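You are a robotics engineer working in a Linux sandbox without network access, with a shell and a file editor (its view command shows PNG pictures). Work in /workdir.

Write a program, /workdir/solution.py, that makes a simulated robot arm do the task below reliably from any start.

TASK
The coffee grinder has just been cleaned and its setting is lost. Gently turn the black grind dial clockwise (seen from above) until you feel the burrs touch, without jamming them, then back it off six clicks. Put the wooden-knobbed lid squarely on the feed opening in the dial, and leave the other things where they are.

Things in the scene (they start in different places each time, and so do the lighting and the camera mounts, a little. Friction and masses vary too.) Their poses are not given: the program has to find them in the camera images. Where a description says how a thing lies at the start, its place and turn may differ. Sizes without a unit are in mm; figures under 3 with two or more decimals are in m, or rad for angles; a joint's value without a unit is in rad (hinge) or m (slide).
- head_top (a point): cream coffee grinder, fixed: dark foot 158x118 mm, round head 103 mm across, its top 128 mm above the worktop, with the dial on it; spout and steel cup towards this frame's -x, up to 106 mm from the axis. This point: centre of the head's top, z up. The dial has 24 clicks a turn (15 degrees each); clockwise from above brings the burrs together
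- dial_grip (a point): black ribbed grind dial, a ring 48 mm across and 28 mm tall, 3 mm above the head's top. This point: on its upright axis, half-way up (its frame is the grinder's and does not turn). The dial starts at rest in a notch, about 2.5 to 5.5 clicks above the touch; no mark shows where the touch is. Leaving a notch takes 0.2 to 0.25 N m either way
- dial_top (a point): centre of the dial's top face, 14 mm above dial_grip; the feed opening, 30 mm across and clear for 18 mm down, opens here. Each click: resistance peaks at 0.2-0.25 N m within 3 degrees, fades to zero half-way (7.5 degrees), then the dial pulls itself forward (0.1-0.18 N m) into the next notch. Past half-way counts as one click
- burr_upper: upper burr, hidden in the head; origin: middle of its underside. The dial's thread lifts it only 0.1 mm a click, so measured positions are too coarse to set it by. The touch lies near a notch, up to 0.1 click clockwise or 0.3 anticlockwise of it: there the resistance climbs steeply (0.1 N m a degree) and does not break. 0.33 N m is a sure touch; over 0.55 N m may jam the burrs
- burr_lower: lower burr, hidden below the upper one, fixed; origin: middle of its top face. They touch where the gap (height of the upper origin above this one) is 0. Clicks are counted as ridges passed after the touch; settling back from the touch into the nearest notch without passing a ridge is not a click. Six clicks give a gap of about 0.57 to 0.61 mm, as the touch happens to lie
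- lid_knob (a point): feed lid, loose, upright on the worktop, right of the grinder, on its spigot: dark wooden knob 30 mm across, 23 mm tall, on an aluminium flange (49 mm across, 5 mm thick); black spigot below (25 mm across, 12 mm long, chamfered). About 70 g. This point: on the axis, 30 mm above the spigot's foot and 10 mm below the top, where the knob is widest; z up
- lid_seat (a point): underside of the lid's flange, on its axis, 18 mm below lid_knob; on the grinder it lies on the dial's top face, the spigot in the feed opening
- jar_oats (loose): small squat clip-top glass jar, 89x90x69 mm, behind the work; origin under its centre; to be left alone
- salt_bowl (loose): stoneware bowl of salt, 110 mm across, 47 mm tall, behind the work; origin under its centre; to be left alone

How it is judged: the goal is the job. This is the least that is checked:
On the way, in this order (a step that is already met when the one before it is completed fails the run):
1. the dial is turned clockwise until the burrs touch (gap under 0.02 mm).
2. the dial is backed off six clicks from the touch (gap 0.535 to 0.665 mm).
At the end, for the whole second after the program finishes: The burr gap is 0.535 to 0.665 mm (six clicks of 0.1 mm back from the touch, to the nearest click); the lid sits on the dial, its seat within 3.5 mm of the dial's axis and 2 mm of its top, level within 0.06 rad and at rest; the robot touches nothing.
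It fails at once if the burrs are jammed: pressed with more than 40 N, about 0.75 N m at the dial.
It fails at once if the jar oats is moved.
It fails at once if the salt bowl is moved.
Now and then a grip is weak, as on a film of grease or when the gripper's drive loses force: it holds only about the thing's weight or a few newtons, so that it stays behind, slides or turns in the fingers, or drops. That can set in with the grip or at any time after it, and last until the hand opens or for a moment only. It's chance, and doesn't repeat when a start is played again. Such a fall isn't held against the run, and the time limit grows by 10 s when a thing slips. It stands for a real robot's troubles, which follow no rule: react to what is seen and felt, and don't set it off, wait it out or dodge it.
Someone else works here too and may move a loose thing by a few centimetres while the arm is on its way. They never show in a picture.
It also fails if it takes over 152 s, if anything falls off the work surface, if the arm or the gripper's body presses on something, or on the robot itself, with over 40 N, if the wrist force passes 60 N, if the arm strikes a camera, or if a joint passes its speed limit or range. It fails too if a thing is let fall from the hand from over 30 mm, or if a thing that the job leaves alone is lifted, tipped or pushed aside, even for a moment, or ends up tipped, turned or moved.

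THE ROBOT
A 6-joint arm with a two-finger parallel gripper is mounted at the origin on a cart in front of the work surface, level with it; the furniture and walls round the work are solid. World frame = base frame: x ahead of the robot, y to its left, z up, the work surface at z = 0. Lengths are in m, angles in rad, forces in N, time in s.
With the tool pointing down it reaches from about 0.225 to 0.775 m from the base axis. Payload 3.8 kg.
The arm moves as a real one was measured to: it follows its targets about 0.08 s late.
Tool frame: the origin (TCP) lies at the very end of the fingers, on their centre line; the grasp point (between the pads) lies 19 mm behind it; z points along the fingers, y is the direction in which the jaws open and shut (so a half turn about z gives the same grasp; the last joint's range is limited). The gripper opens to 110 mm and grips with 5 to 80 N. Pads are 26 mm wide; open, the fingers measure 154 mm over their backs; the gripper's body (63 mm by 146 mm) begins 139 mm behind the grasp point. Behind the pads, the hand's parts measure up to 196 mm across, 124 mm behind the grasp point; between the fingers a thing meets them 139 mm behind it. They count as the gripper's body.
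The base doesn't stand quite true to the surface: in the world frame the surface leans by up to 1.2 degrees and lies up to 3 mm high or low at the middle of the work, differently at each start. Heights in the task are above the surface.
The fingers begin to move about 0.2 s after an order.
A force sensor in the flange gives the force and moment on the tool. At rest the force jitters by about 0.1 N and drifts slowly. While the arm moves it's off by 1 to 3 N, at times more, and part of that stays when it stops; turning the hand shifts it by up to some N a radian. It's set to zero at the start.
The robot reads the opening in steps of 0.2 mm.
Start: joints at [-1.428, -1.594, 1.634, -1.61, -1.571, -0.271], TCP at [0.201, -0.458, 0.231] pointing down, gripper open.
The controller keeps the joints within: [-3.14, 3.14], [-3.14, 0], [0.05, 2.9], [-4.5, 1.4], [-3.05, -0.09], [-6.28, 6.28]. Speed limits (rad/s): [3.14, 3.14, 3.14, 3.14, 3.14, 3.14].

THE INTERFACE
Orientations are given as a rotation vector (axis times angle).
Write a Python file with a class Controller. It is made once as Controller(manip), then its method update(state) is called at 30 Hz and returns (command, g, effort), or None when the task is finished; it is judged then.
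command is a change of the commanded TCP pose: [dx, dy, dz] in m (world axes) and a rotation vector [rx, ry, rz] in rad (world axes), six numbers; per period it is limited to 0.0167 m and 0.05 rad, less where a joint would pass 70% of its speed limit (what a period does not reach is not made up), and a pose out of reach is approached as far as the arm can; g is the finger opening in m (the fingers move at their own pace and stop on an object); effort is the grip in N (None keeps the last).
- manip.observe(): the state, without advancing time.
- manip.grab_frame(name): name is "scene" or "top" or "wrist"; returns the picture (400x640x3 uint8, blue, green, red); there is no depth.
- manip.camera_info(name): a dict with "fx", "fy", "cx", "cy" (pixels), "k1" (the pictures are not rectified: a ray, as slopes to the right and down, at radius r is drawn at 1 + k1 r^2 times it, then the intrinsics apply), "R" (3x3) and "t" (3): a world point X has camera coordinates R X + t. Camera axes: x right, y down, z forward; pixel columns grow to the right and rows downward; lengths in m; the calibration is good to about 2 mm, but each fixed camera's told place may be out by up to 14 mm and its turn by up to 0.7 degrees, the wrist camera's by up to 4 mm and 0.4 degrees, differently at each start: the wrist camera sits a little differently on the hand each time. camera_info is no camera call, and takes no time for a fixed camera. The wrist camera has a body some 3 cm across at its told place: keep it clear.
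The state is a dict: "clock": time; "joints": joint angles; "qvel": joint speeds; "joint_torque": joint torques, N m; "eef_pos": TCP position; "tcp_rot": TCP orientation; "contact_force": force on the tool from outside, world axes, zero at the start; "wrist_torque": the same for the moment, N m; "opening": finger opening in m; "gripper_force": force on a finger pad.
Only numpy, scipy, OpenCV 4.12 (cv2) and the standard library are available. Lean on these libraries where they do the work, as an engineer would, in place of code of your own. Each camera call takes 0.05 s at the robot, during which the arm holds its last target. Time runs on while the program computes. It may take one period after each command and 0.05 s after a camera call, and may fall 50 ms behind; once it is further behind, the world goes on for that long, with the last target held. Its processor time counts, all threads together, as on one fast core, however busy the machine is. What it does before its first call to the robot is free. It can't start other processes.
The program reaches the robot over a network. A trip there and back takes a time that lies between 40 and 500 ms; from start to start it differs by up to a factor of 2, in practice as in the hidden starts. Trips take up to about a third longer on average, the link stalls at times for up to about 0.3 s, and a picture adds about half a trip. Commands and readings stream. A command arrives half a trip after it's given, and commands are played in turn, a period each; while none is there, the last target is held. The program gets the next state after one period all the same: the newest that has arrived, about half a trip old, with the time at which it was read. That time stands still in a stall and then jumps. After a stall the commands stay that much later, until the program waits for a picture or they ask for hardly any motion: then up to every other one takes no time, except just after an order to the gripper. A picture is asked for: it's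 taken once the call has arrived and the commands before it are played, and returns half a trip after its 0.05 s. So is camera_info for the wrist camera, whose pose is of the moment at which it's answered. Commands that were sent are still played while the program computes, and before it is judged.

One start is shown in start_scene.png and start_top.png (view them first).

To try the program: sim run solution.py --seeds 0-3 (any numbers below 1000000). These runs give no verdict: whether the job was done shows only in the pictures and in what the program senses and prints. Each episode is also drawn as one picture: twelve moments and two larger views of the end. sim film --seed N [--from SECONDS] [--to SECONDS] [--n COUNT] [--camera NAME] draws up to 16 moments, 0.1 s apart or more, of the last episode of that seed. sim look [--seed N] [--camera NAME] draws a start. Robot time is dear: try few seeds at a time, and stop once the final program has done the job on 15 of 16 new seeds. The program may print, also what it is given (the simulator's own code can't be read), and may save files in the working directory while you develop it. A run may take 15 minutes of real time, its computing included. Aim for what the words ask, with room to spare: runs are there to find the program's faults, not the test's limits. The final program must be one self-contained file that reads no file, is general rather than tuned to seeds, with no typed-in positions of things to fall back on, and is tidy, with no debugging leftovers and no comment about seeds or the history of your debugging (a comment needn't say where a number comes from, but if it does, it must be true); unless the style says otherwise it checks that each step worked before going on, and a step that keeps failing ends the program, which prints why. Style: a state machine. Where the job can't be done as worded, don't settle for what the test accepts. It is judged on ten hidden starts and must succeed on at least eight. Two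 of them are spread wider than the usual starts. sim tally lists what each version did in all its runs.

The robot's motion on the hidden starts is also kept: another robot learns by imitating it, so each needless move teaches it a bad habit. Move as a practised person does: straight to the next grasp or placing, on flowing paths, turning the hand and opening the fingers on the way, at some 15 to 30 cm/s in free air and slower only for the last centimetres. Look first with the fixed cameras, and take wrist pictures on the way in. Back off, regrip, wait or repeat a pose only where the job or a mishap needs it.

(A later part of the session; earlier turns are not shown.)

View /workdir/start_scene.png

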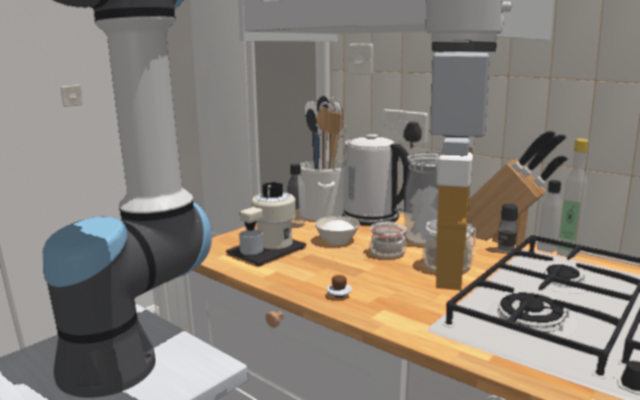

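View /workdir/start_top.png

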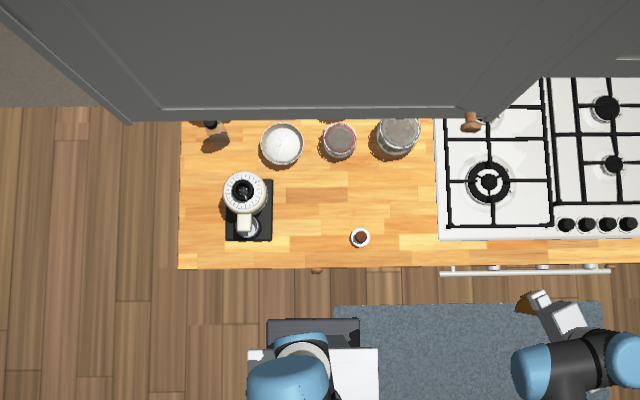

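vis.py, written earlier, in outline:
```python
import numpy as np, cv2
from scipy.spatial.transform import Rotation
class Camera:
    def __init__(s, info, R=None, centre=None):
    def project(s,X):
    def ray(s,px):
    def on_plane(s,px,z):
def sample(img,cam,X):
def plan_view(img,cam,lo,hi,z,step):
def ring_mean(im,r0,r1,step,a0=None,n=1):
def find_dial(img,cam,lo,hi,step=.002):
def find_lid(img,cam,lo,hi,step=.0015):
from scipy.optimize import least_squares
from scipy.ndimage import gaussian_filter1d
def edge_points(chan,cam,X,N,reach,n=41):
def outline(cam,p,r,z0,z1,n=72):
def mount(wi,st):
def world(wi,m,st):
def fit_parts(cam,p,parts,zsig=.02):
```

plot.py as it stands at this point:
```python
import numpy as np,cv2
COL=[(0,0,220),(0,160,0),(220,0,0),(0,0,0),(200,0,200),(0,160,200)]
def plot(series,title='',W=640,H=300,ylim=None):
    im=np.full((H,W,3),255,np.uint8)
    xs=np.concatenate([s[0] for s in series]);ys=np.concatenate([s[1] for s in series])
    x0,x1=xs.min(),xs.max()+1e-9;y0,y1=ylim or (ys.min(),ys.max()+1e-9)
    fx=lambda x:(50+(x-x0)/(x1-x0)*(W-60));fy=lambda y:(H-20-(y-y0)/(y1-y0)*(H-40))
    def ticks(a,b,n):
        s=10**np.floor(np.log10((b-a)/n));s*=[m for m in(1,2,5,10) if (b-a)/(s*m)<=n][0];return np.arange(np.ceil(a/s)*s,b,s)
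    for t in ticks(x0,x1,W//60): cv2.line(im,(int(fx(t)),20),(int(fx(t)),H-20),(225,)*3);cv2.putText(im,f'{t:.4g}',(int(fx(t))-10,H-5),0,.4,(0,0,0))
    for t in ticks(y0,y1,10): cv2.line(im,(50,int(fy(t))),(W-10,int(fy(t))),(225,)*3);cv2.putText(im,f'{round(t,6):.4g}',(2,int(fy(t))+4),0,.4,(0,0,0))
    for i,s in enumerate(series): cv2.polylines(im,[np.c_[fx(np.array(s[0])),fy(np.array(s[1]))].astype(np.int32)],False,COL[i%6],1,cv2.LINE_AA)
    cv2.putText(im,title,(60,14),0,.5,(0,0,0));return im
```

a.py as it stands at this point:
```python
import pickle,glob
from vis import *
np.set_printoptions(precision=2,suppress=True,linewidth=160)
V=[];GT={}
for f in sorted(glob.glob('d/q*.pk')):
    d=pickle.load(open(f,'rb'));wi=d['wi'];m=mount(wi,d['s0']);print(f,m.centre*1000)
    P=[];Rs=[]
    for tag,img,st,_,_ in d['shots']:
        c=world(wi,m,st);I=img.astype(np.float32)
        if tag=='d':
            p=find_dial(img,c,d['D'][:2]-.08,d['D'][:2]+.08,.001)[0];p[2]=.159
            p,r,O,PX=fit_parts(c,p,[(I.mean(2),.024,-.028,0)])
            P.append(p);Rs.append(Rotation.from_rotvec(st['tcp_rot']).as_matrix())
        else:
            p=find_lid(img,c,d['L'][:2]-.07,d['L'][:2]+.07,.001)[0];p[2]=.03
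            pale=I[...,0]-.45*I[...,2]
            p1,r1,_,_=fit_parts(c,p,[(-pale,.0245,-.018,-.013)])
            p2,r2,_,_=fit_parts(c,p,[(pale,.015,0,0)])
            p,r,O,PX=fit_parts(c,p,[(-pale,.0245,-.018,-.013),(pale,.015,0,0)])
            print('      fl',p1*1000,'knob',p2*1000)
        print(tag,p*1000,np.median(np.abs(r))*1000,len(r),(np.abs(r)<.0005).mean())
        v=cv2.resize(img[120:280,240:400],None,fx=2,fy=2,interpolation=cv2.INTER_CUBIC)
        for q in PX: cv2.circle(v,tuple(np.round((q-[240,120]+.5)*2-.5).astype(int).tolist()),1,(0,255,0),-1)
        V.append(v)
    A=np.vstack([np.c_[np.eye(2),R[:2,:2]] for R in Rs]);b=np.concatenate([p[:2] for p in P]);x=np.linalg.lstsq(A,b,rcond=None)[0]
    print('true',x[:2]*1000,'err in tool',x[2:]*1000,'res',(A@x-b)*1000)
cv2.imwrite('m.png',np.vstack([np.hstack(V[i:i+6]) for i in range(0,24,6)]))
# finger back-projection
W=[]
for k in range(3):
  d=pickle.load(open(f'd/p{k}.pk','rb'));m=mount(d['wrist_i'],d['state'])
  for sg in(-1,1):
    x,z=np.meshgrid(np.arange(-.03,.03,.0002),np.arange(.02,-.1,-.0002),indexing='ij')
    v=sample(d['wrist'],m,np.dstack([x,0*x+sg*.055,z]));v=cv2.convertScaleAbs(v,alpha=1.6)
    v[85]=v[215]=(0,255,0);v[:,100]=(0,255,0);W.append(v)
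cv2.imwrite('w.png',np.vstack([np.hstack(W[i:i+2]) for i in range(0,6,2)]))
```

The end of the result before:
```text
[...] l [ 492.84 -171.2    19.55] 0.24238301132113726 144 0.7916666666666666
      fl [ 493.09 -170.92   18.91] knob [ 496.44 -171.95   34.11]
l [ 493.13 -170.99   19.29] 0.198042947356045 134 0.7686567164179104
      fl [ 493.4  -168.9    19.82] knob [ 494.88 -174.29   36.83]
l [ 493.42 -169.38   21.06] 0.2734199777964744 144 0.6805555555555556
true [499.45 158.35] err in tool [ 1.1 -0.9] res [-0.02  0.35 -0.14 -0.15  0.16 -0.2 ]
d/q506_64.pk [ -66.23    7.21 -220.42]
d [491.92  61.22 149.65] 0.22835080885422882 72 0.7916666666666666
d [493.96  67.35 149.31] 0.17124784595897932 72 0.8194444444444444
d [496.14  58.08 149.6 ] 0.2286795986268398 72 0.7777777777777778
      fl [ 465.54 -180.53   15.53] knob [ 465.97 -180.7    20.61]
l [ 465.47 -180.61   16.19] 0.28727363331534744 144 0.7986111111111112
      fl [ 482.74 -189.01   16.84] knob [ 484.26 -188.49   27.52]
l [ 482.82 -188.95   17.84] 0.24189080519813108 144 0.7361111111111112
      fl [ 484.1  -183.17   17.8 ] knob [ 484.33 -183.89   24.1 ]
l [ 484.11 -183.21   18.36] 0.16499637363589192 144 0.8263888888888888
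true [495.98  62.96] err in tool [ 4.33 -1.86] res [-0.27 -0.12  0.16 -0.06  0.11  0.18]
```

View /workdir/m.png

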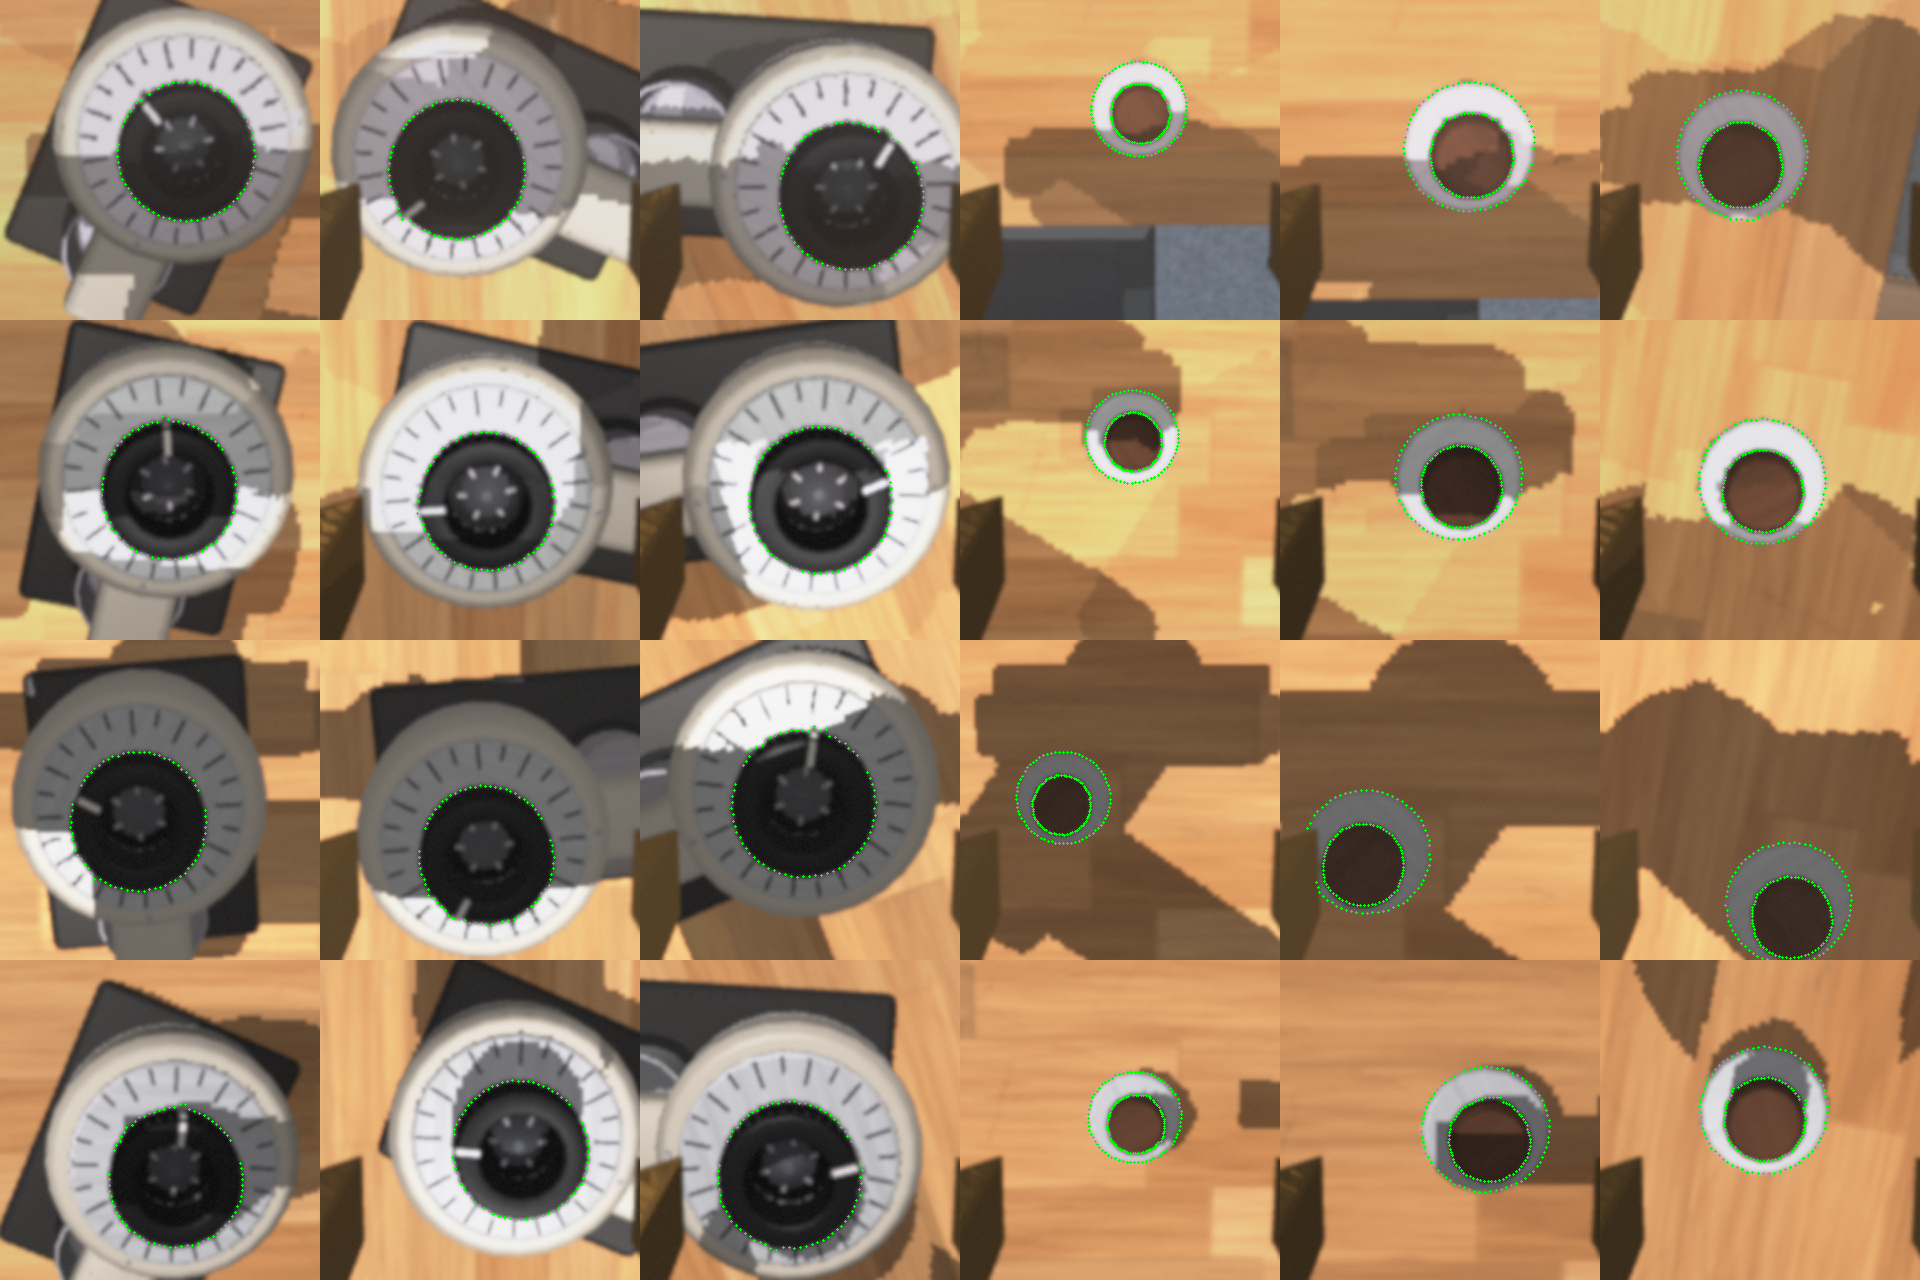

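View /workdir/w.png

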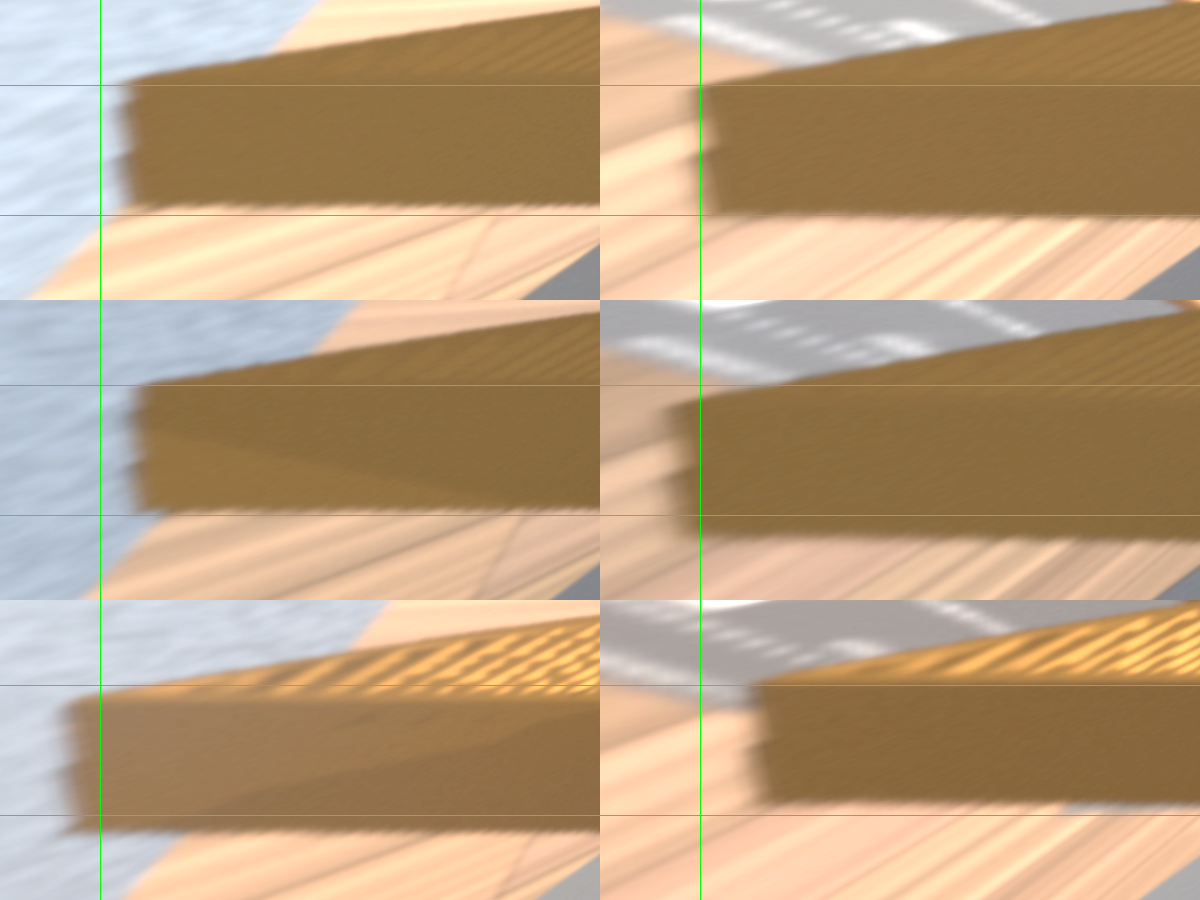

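```bash
cd /workdir; cat >> vis.py <<'E'
def calibrate(img,m,wi,opening):
    """edges of both pads: tip edge, far long edge"""
    chan=img.astype(np.float32)@np.float32([1,0,0])
    A=[];B=[];N=[]
    X=[];T=[];N=[]
    for sg in(-1,1):
        y=sg*opening/2
        for x in np.linspace(-.010,.010,20): X.append([x,y,0]);T.append([1,0,0]);N.append([0,-sg,0])
        for z in np.linspace(-.008,-.075,40): X.append([.013,y,z]);T.append([0,0,1]);N.append([1,0,0])
    X,T,N=map(lambda a:np.array(a,float),(X,T,N))
    def cam(q): return Camera(wi,Rotation.from_rotvec(q[3:]).as_matrix()@m.R,m.centre+q[:3])
    q=np.zeros(6);sig=np.r_[[.0025]*3,[.004]*3]
    for reach in(.009,.003,.002):
        px,g=edge_points(chan,cam(q),X,N,reach,61)
        def res(q):
            c=cam(q);a=c.project(X);t=c.project(X+.001*T)-a;t/=np.linalg.norm(t,axis=1,keepdims=True);e=px-a
            return t[:,0]*e[:,1]-t[:,1]*e[:,0]
        q=least_squares(lambda q:np.r_[res(q)*.5,q/sig*.5],q,loss='soft_l1',f_scale=.3,x_scale=sig).x
    return cam(q),q,res(q)
E
cat > a.py <<'E'
import pickle,glob
from vis import *
np.set_printoptions(precision=2,suppress=True,linewidth=160)
PS=[pickle.load(open(f'd/p{k}.pk','rb')) for k in range(6)]
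for f in sorted(glob.glob('d/q*.pk')):
    d=pickle.load(open(f,'rb'));wi=d['wi'];m0=mount(wi,d['s0'])
    p0=min(PS,key=lambda p:np.abs(p['top_i']['t']-d['top'][1]['t']).sum())
    m,q,r=calibrate(p0['wrist'],m0,wi,.11);print(f,q[:3]*1000,np.degrees(q[3:]),np.median(np.abs(r)),r[:20].mean(),r[60:80].mean())
    for tag,img,st,_,_ in d['shots']:
        _,q,r=calibrate(img,m0,wi,st['opening']);print('        ',q[:3]*1000,np.degrees(q[3:]),np.median(np.abs(r)))
    P=[];Rs=[];C=[];LP=[]
    for i,(tag,img,st,_,_) in enumerate(d['shots']):
        c=world(wi,m,st);I=img.astype(np.float32)
        if tag=='d':
            p=find_dial(img,c,d['D'][:2]-.08,d['D'][:2]+.08,.001)[0];p[2]=.159
            p,r,O,PX=fit_parts(c,p,[(I.mean(2),.024,-.028,0)])
            P.append(p);Rs.append(Rotation.from_rotvec(st['tcp_rot']).as_matrix())
            print(tag,p*1000)
        if i in(0,3,4,5):
            p=find_lid(img,c,d['L'][:2]-.07,d['L'][:2]+.07,.001)[0];p[2]=.03
            pale=I[...,0]-.45*I[...,2]
            p1,r1,_,_=fit_parts(c,p,[(-pale,.0245,-.018,-.013)])
            print(' lid',p1*1000,np.median(np.abs(r1))*1000);C.append(c.centre);LP.append(p1-[0,0,.015])
    A=np.vstack([np.c_[np.eye(2),R[:2,:2]] for R in Rs]);b=np.concatenate([p[:2] for p in P]);x=np.linalg.lstsq(A,b,rcond=None)[0]
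    print('true',x[:2]*1000,'err in tool',x[2:]*1000,'res',(A@x-b)*1000)
    for j in(1,2):
        r1=LP[0]-C[0];r2=LP[j]-C[j];t=np.linalg.lstsq(np.c_[r1,-r2],C[j]-C[0],rcond=None)[0];print('tri',(C[0]+t[0]*r1+[0,0,.015])*1000,(C[j]+t[1]*r2+[0,0,.015])*1000)
E
python3 a.py
```

```text
d/q468_34.pk [ 1.67  0.67 -1.96] [ 0.04 -0.01 -0.2 ] 0.20477976309733936 0.04467357434418059 0.03288836303812178
         [ 1.45  0.96 -2.91] [ 0.01 -0.08 -0.17] 0.09966779027488698
         [ 1.37  0.83 -3.19] [-0.02 -0.02 -0.11] 0.1460566908248059
         [ 1.31  0.69 -3.73] [-0.03  0.01 -0.15] 0.15685877668908488
         [ 1.26  0.79 -3.23] [-0.02 -0.02 -0.21] 0.19663008359278872
         [ 1.33  1.29 -3.76] [-0.02 -0.13 -0.06] 0.14977059556232986
         [ 1.35  0.78 -3.28] [ 0.   -0.02 -0.12] 0.1707603081965567
d [478.54  28.37 154.5 ]
 lid [403.78 -32.42 208.26] 0.45271418520517054
d [480.27  30.3  154.37]
d [479.81  26.42 153.82]
 lid [ 409.61 -127.94   24.8 ] 0.09660995632141539
 lid [ 410.16 -127.55   25.35] 0.11192753502023249
 lid [ 411.5  -125.13   25.7 ] 0.13707602582186362
true [480.42  28.36] err in tool [ 1.95 -0.08] res [-0.07 -0.09  0.07  0.    0.01  0.08]
tri [377.05 -47.84 159.65] [ 427.47 -122.82  155.7 ]
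tri [380.89 -45.62 166.64] [ 435.32 -120.44  160.44]
d/q492_74.pk [ 3.39  1.38 -0.17] [0.14 0.08 0.12] 0.2225267936789661 -0.024843164187611826 -0.02931394846251779
         [ 3.42  1.48 -1.27] [0.03 0.06 0.13] 0.11335323710927322
         [ 3.35  1.72 -2.21] [0.02 0.07 0.33] 0.20258612133441092
         [ 3.24  1.24 -1.35] [0.03 0.12 0.03] 0.14974428075742802
         [ 3.07  1.41 -1.45] [0.08 0.09 0.06] 0.11667165336067167
         [ 3.16  1.57 -1.3 ] [0.05 0.04 0.07] 0.11514180662880363
         [ 3.    1.47 -1.48] [0.08 0.09 0.16] 0.19304865417023484
d [492.65  75.6  150.23]
 lid [ 495.03 -168.47    9.07] 0.21891798249994848
d [494.28  77.93 149.21]
d [493.89  73.58 150.31]
 lid [ 494.87 -158.91   14.73] 0.10890607846879459
 lid [ 495.42 -158.61   15.9 ] 0.114327619579975
 lid [ 496.86 -155.97   16.18] 0.12852543568929106
true [494.56  75.74] err in tool [ 2.12 -0.18] res [-0.21 -0.04  0.1  -0.07  0.11  0.11]
tri [ 497.39 -158.58   26.07] [ 496.57 -158.59   26.19]
tri [ 497.47 -158.22   26.68] [ 497.59 -158.21   26.65]
d/q498_146.pk [0.83 0.95 2.68] [ 0.01 -0.09 -0.07] 0.24616911595321142 -0.003636962593340942 0.03612058627890573
         [0.62 1.14 1.41] [-0.06 -0.15 -0.05] 0.12313663406872705
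         [0.5  1.03 1.44] [-0.02 -0.11 -0.07] 0.14242661491437453
         [0.26 1.18 1.42] [ 0.05 -0.12 -0.03] 0.11284902462919635
         [0.47 0.62 0.95] [-0.03  0.02 -0.07] 0.16145415889213194
         [0.16 1.22 1.6 ] [ 0.03 -0.15 -0.12] 0.14677036095114404
         [0.37 1.11 1.09] [-0.01 -0.13 -0.03] 0.22818339873712623
d [497.5  157.59 148.09]
 lid [ 492.21 -185.39    8.1 ] 0.24173401949785683
d [499.17 160.47 145.14]
d [498.98 156.55 150.49]
 lid [ 492.08 -170.88   16.42] 0.1277595573402797
 lid [ 492.23 -170.44   16.23] 0.15577541428012098
 lid [ 493.73 -167.93   17.2 ] 0.1772761852479078
true [499.44 158.34] err in tool [ 1.97 -0.4 ] res [-0.03  0.36 -0.13 -0.16  0.16 -0.2 ]
tri [ 495.15 -171.39   25.82] [ 494.01 -171.43   26.05]
tri [ 495.18 -171.21   26.05] [ 494.93 -171.24   26.11]
d/q506_64.pk [-2.03  1.02  0.37] [0.01 0.13 0.2 ] 0.23081067725768267 -0.0269603124408145 -0.028733886952317156
         [-2.46  0.97 -0.41] [0.03 0.14 0.18] 0.12553077329168516
         [-2.44  0.81 -0.5 ] [0.  0.2 0.2] 0.14217433159944276
         [-2.79  0.32 -0.67] [0.07 0.29 0.1 ] 0.16690745415519123
         [-2.52  0.73 -0.75] [0.01 0.2  0.1 ] 0.1402676937350273
         [-2.51  1.11 -0.93] [-0.    0.1   0.13] 0.16822162210066777
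         [-2.54  0.83 -0.8 ] [0.02 0.17 0.16] 0.1367551118337304
d [493.98  62.83 149.35]
 lid [ 466.83 -188.16   10.48] 0.3020359202734607
d [495.62  65.29 148.95]
d [495.34  60.53 149.36]
 lid [ 467.58 -178.54   15.3 ] 0.1771151512147892
 lid [ 484.81 -187.29   16.5 ] 0.18196279251109398
 lid [ 486.16 -184.83   17.4 ] 0.08346761701591605
true [496.01  62.94] err in tool [ 2.29 -0.23] res [-0.26 -0.12  0.16 -0.06  0.1   0.18]
tri [ 470.91 -178.27   26.8 ] [ 469.91 -178.18   27.  ]
tri [ 467.39 -186.79   12.75] [ 483.27 -187.8     9.4 ]
```

```bash
cd /workdir; cat vis.py > probe.py; cat >> probe.py <<'E'
import pickle
def down(yaw): return Rotation.from_euler('z',yaw)*Rotation.from_euler('x',np.pi)
def yaw_of(st):
    M=Rotation.from_rotvec(st['tcp_rot']).as_matrix();return np.arctan2(M[1,0],M[0,0])%(2*np.pi)
class Controller:
    def __init__(s,m):
        s.m=m; st=m.observe(); s.p=st['eef_pos'].copy(); s.R=Rotation.from_rotvec(st['tcp_rot']); s.g=.11;s.e=40
        s.gen=s.run(); s.D={'shots':[],'log':[]};s.tag='a'
    def move(s,p,yaw,T):
        p0=s.p.copy();R0=s.R;w=(down(yaw)*R0.inv()).as_rotvec();n=int(T*30)
        for i in range(1,n+1):
            u=i/n;u=u**3*(10-15*u+6*u*u)
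            yield p0+(np.array(p)-p0)*u,Rotation.from_rotvec(w*u)*R0
    def shot(s,tag):
        a=s.m.grab_frame('wrist'); st=s.m.observe(); s.D['shots'].append((tag,a,st,s.p.copy(),s.R.as_rotvec()));return a,st
    def wait(s,n):
        for _ in range(n): yield s.p,s.R
    def run(s):
        m=s.m; wi=s.D['wi']=m.camera_info('wrist'); s.D['s0']=m.observe(); img=m.grab_frame('top'); c=Camera(m.camera_info('top')); s.D['top']=(img,m.camera_info('top'))
        a,st=s.shot('s'); mo,q,_=calibrate(a,mount(wi,st),wi,st['opening']);y0=yaw_of(st);print(q,st['opening'])
        D=find_dial(img,c,(.25,-.45),(.75,.45))[0];s.D['D']=D
        r=np.radians;y=r(190);s.g=.075
        yield from s.move([D[0],D[1],.195],y,3); a,st=s.shot('d');c=world(wi,mo,st)
        p=find_dial(a,c,D[:2]-.07,D[:2]+.07,.0015)[0];p[2]=.159
        p=fit_parts(c,p,[(a.astype(np.float32).mean(2),.0233,-.028,0)])[0];print(p)
        yield from s.move(p-[0,0,.023],y,1.2)
        s.tag='b';yield from s.wait(15)
        b=np.mean([l[0]['wrist_torque'][2] for l in s.D['log'][-10:]]);y1=y
        s.tag='g';s.g=0;yield from s.wait(45)
        s.tag='cw'
        while y>y1-r(95):
            st=s.st;tz=st['wrist_torque'][2]-b*(yaw_of(st)-y0)/(y1-y0)
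            if tz>.32 or np.linalg.norm(st['contact_force'])>35:break
            y-=r(8 if y1-y<r(32) else 3)/30;yield s.p,down(y)
        print('stop',np.degrees(y1-y),tz,b)
        s.tag='h';yield from s.wait(20);s.shot('t');s.tag='ccw'
        n=round((y1-y)/r(15));ye=y1+r(15)*(6-n)
        while y<ye: y+=r(25)/30;yield s.p,down(y)
        yield from s.wait(10);s.shot('e');s.g=.075;s.tag='o'
        yield from s.wait(35);s.shot('o')
        pickle.dump(s.D,open(f'd/r{int(D[0]*1000)}_{int(D[1]*1000)}.pk','wb'))
    def update(s,st):
        s.st=st;s.D['log'].append((st,s.p.copy(),s.R.as_rotvec(),s.tag))
        try: p,R=next(s.gen)
        except StopIteration: return None
        c=np.r_[p-s.p,(R*s.R.inv()).as_rotvec()]; s.p=p;s.R=R
        return c,s.g,s.e
E
sim run probe.py --seeds 3-5
cat > b.py <<'E'
import pickle,glob
from vis import *
from plot import plot
rows=[];Z=[]
for f in sorted(glob.glob('d/r*.pk')):
    d=pickle.load(open(f,'rb')); LL=[l for l in d['log'] if l[3]!='a'];L=[l[0] for l in LL]
    R=Rotation.from_rotvec([s['tcp_rot'] for s in L]);M=R.as_matrix();yaw=190-np.degrees(np.arctan2(M[:,1,0],M[:,0,0]))%360
    F=np.array([s['contact_force'] for s in L]);T=np.array([s['wrist_torque'] for s in L]);t=np.array([s['clock'] for s in L])
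    E=np.array([l[0]['eef_pos']-l[1] for l in LL])*1000
    rows.append(np.hstack([plot([(yaw,T[:,2])],f+' Tz vs turn',W=900),plot([(t,F[:,i]) for i in range(3)],'F',W=500),plot([(t,T[:,i]) for i in range(3)],'T',W=500)]))
    rows.append(np.hstack([plot([(t,E[:,i]) for i in range(3)],'pos err',W=900),plot([(t,np.array([s['opening'] for s in L])*1000)],'open',W=500,ylim=(44,52)),plot([(t,np.array([s['gripper_force'] for s in L]))],'gf',W=500)]))
    Z.append(np.hstack([cv2.resize(d['shots'][i][1][150:310,240:400],None,fx=3,fy=3,interpolation=cv2.INTER_CUBIC) for i in (1,2,3,4)]))
cv2.imwrite('m.png',np.vstack(rows));cv2.imwrite('w.png',np.vstack(Z))
E
python3 b.py
```

View /workdir/m.png

View /workdir/w.png

```text
seed 3: ran (19.09 s, 0.08 s of it while the program computed)
  peaks (forces smoothed over 0.04 s; joint_speed as a share of its limit): {'wrist_N': 5.45, 'joint_speed': 0.36}; upsets: ['lid was moved 25 mm at 3.6 s']
  printed:
    [ 0.00040329  0.00099591  0.00157058  0.00025519 -0.00156482 -0.00119666] 0.110561
    [0.49984938 0.15783273 0.15696555]
    stop 6.399999999999806 0.32760443266652656 0.003720762695814026
seed 4: ran (18.25 s, 0.07 s of it while the program computed)
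  peaks (forces smoothed over 0.04 s; joint_speed as a share of its limit): {'wrist_N': 6.83, 'joint_speed': 0.28}
  printed:
    [ 0.00133762  0.00075069 -0.00310025  0.00041278 -0.0002199  -0.00333977] 0.110561
    [0.48057073 0.0291743  0.16322106]
    stop 5.59999999999983 0.32566420209441405 -0.043829519002483504
seed 5: ran (19.92 s, 0.07 s of it while the program computed)
  peaks (forces smoothed over 0.04 s; joint_speed as a share of its limit): {'wrist_N': 4.38, 'joint_speed': 0.31}
  printed:
    [ 0.00289933  0.00138855 -0.0012704   0.00301923  0.00160295  0.00196805] 0.110561
    [0.49467235 0.0758987  0.15908281]
    stop 7.733333333333098 0.34234197136628136 -0.11463931961566239
seed 3 drawn, picture: /workdir/pics/film_13_3.png
seed 4 drawn, picture: /workdir/pics/film_13_4.png
seed 5 drawn, picture: /workdir/pics/film_13_5.png
3 run
```

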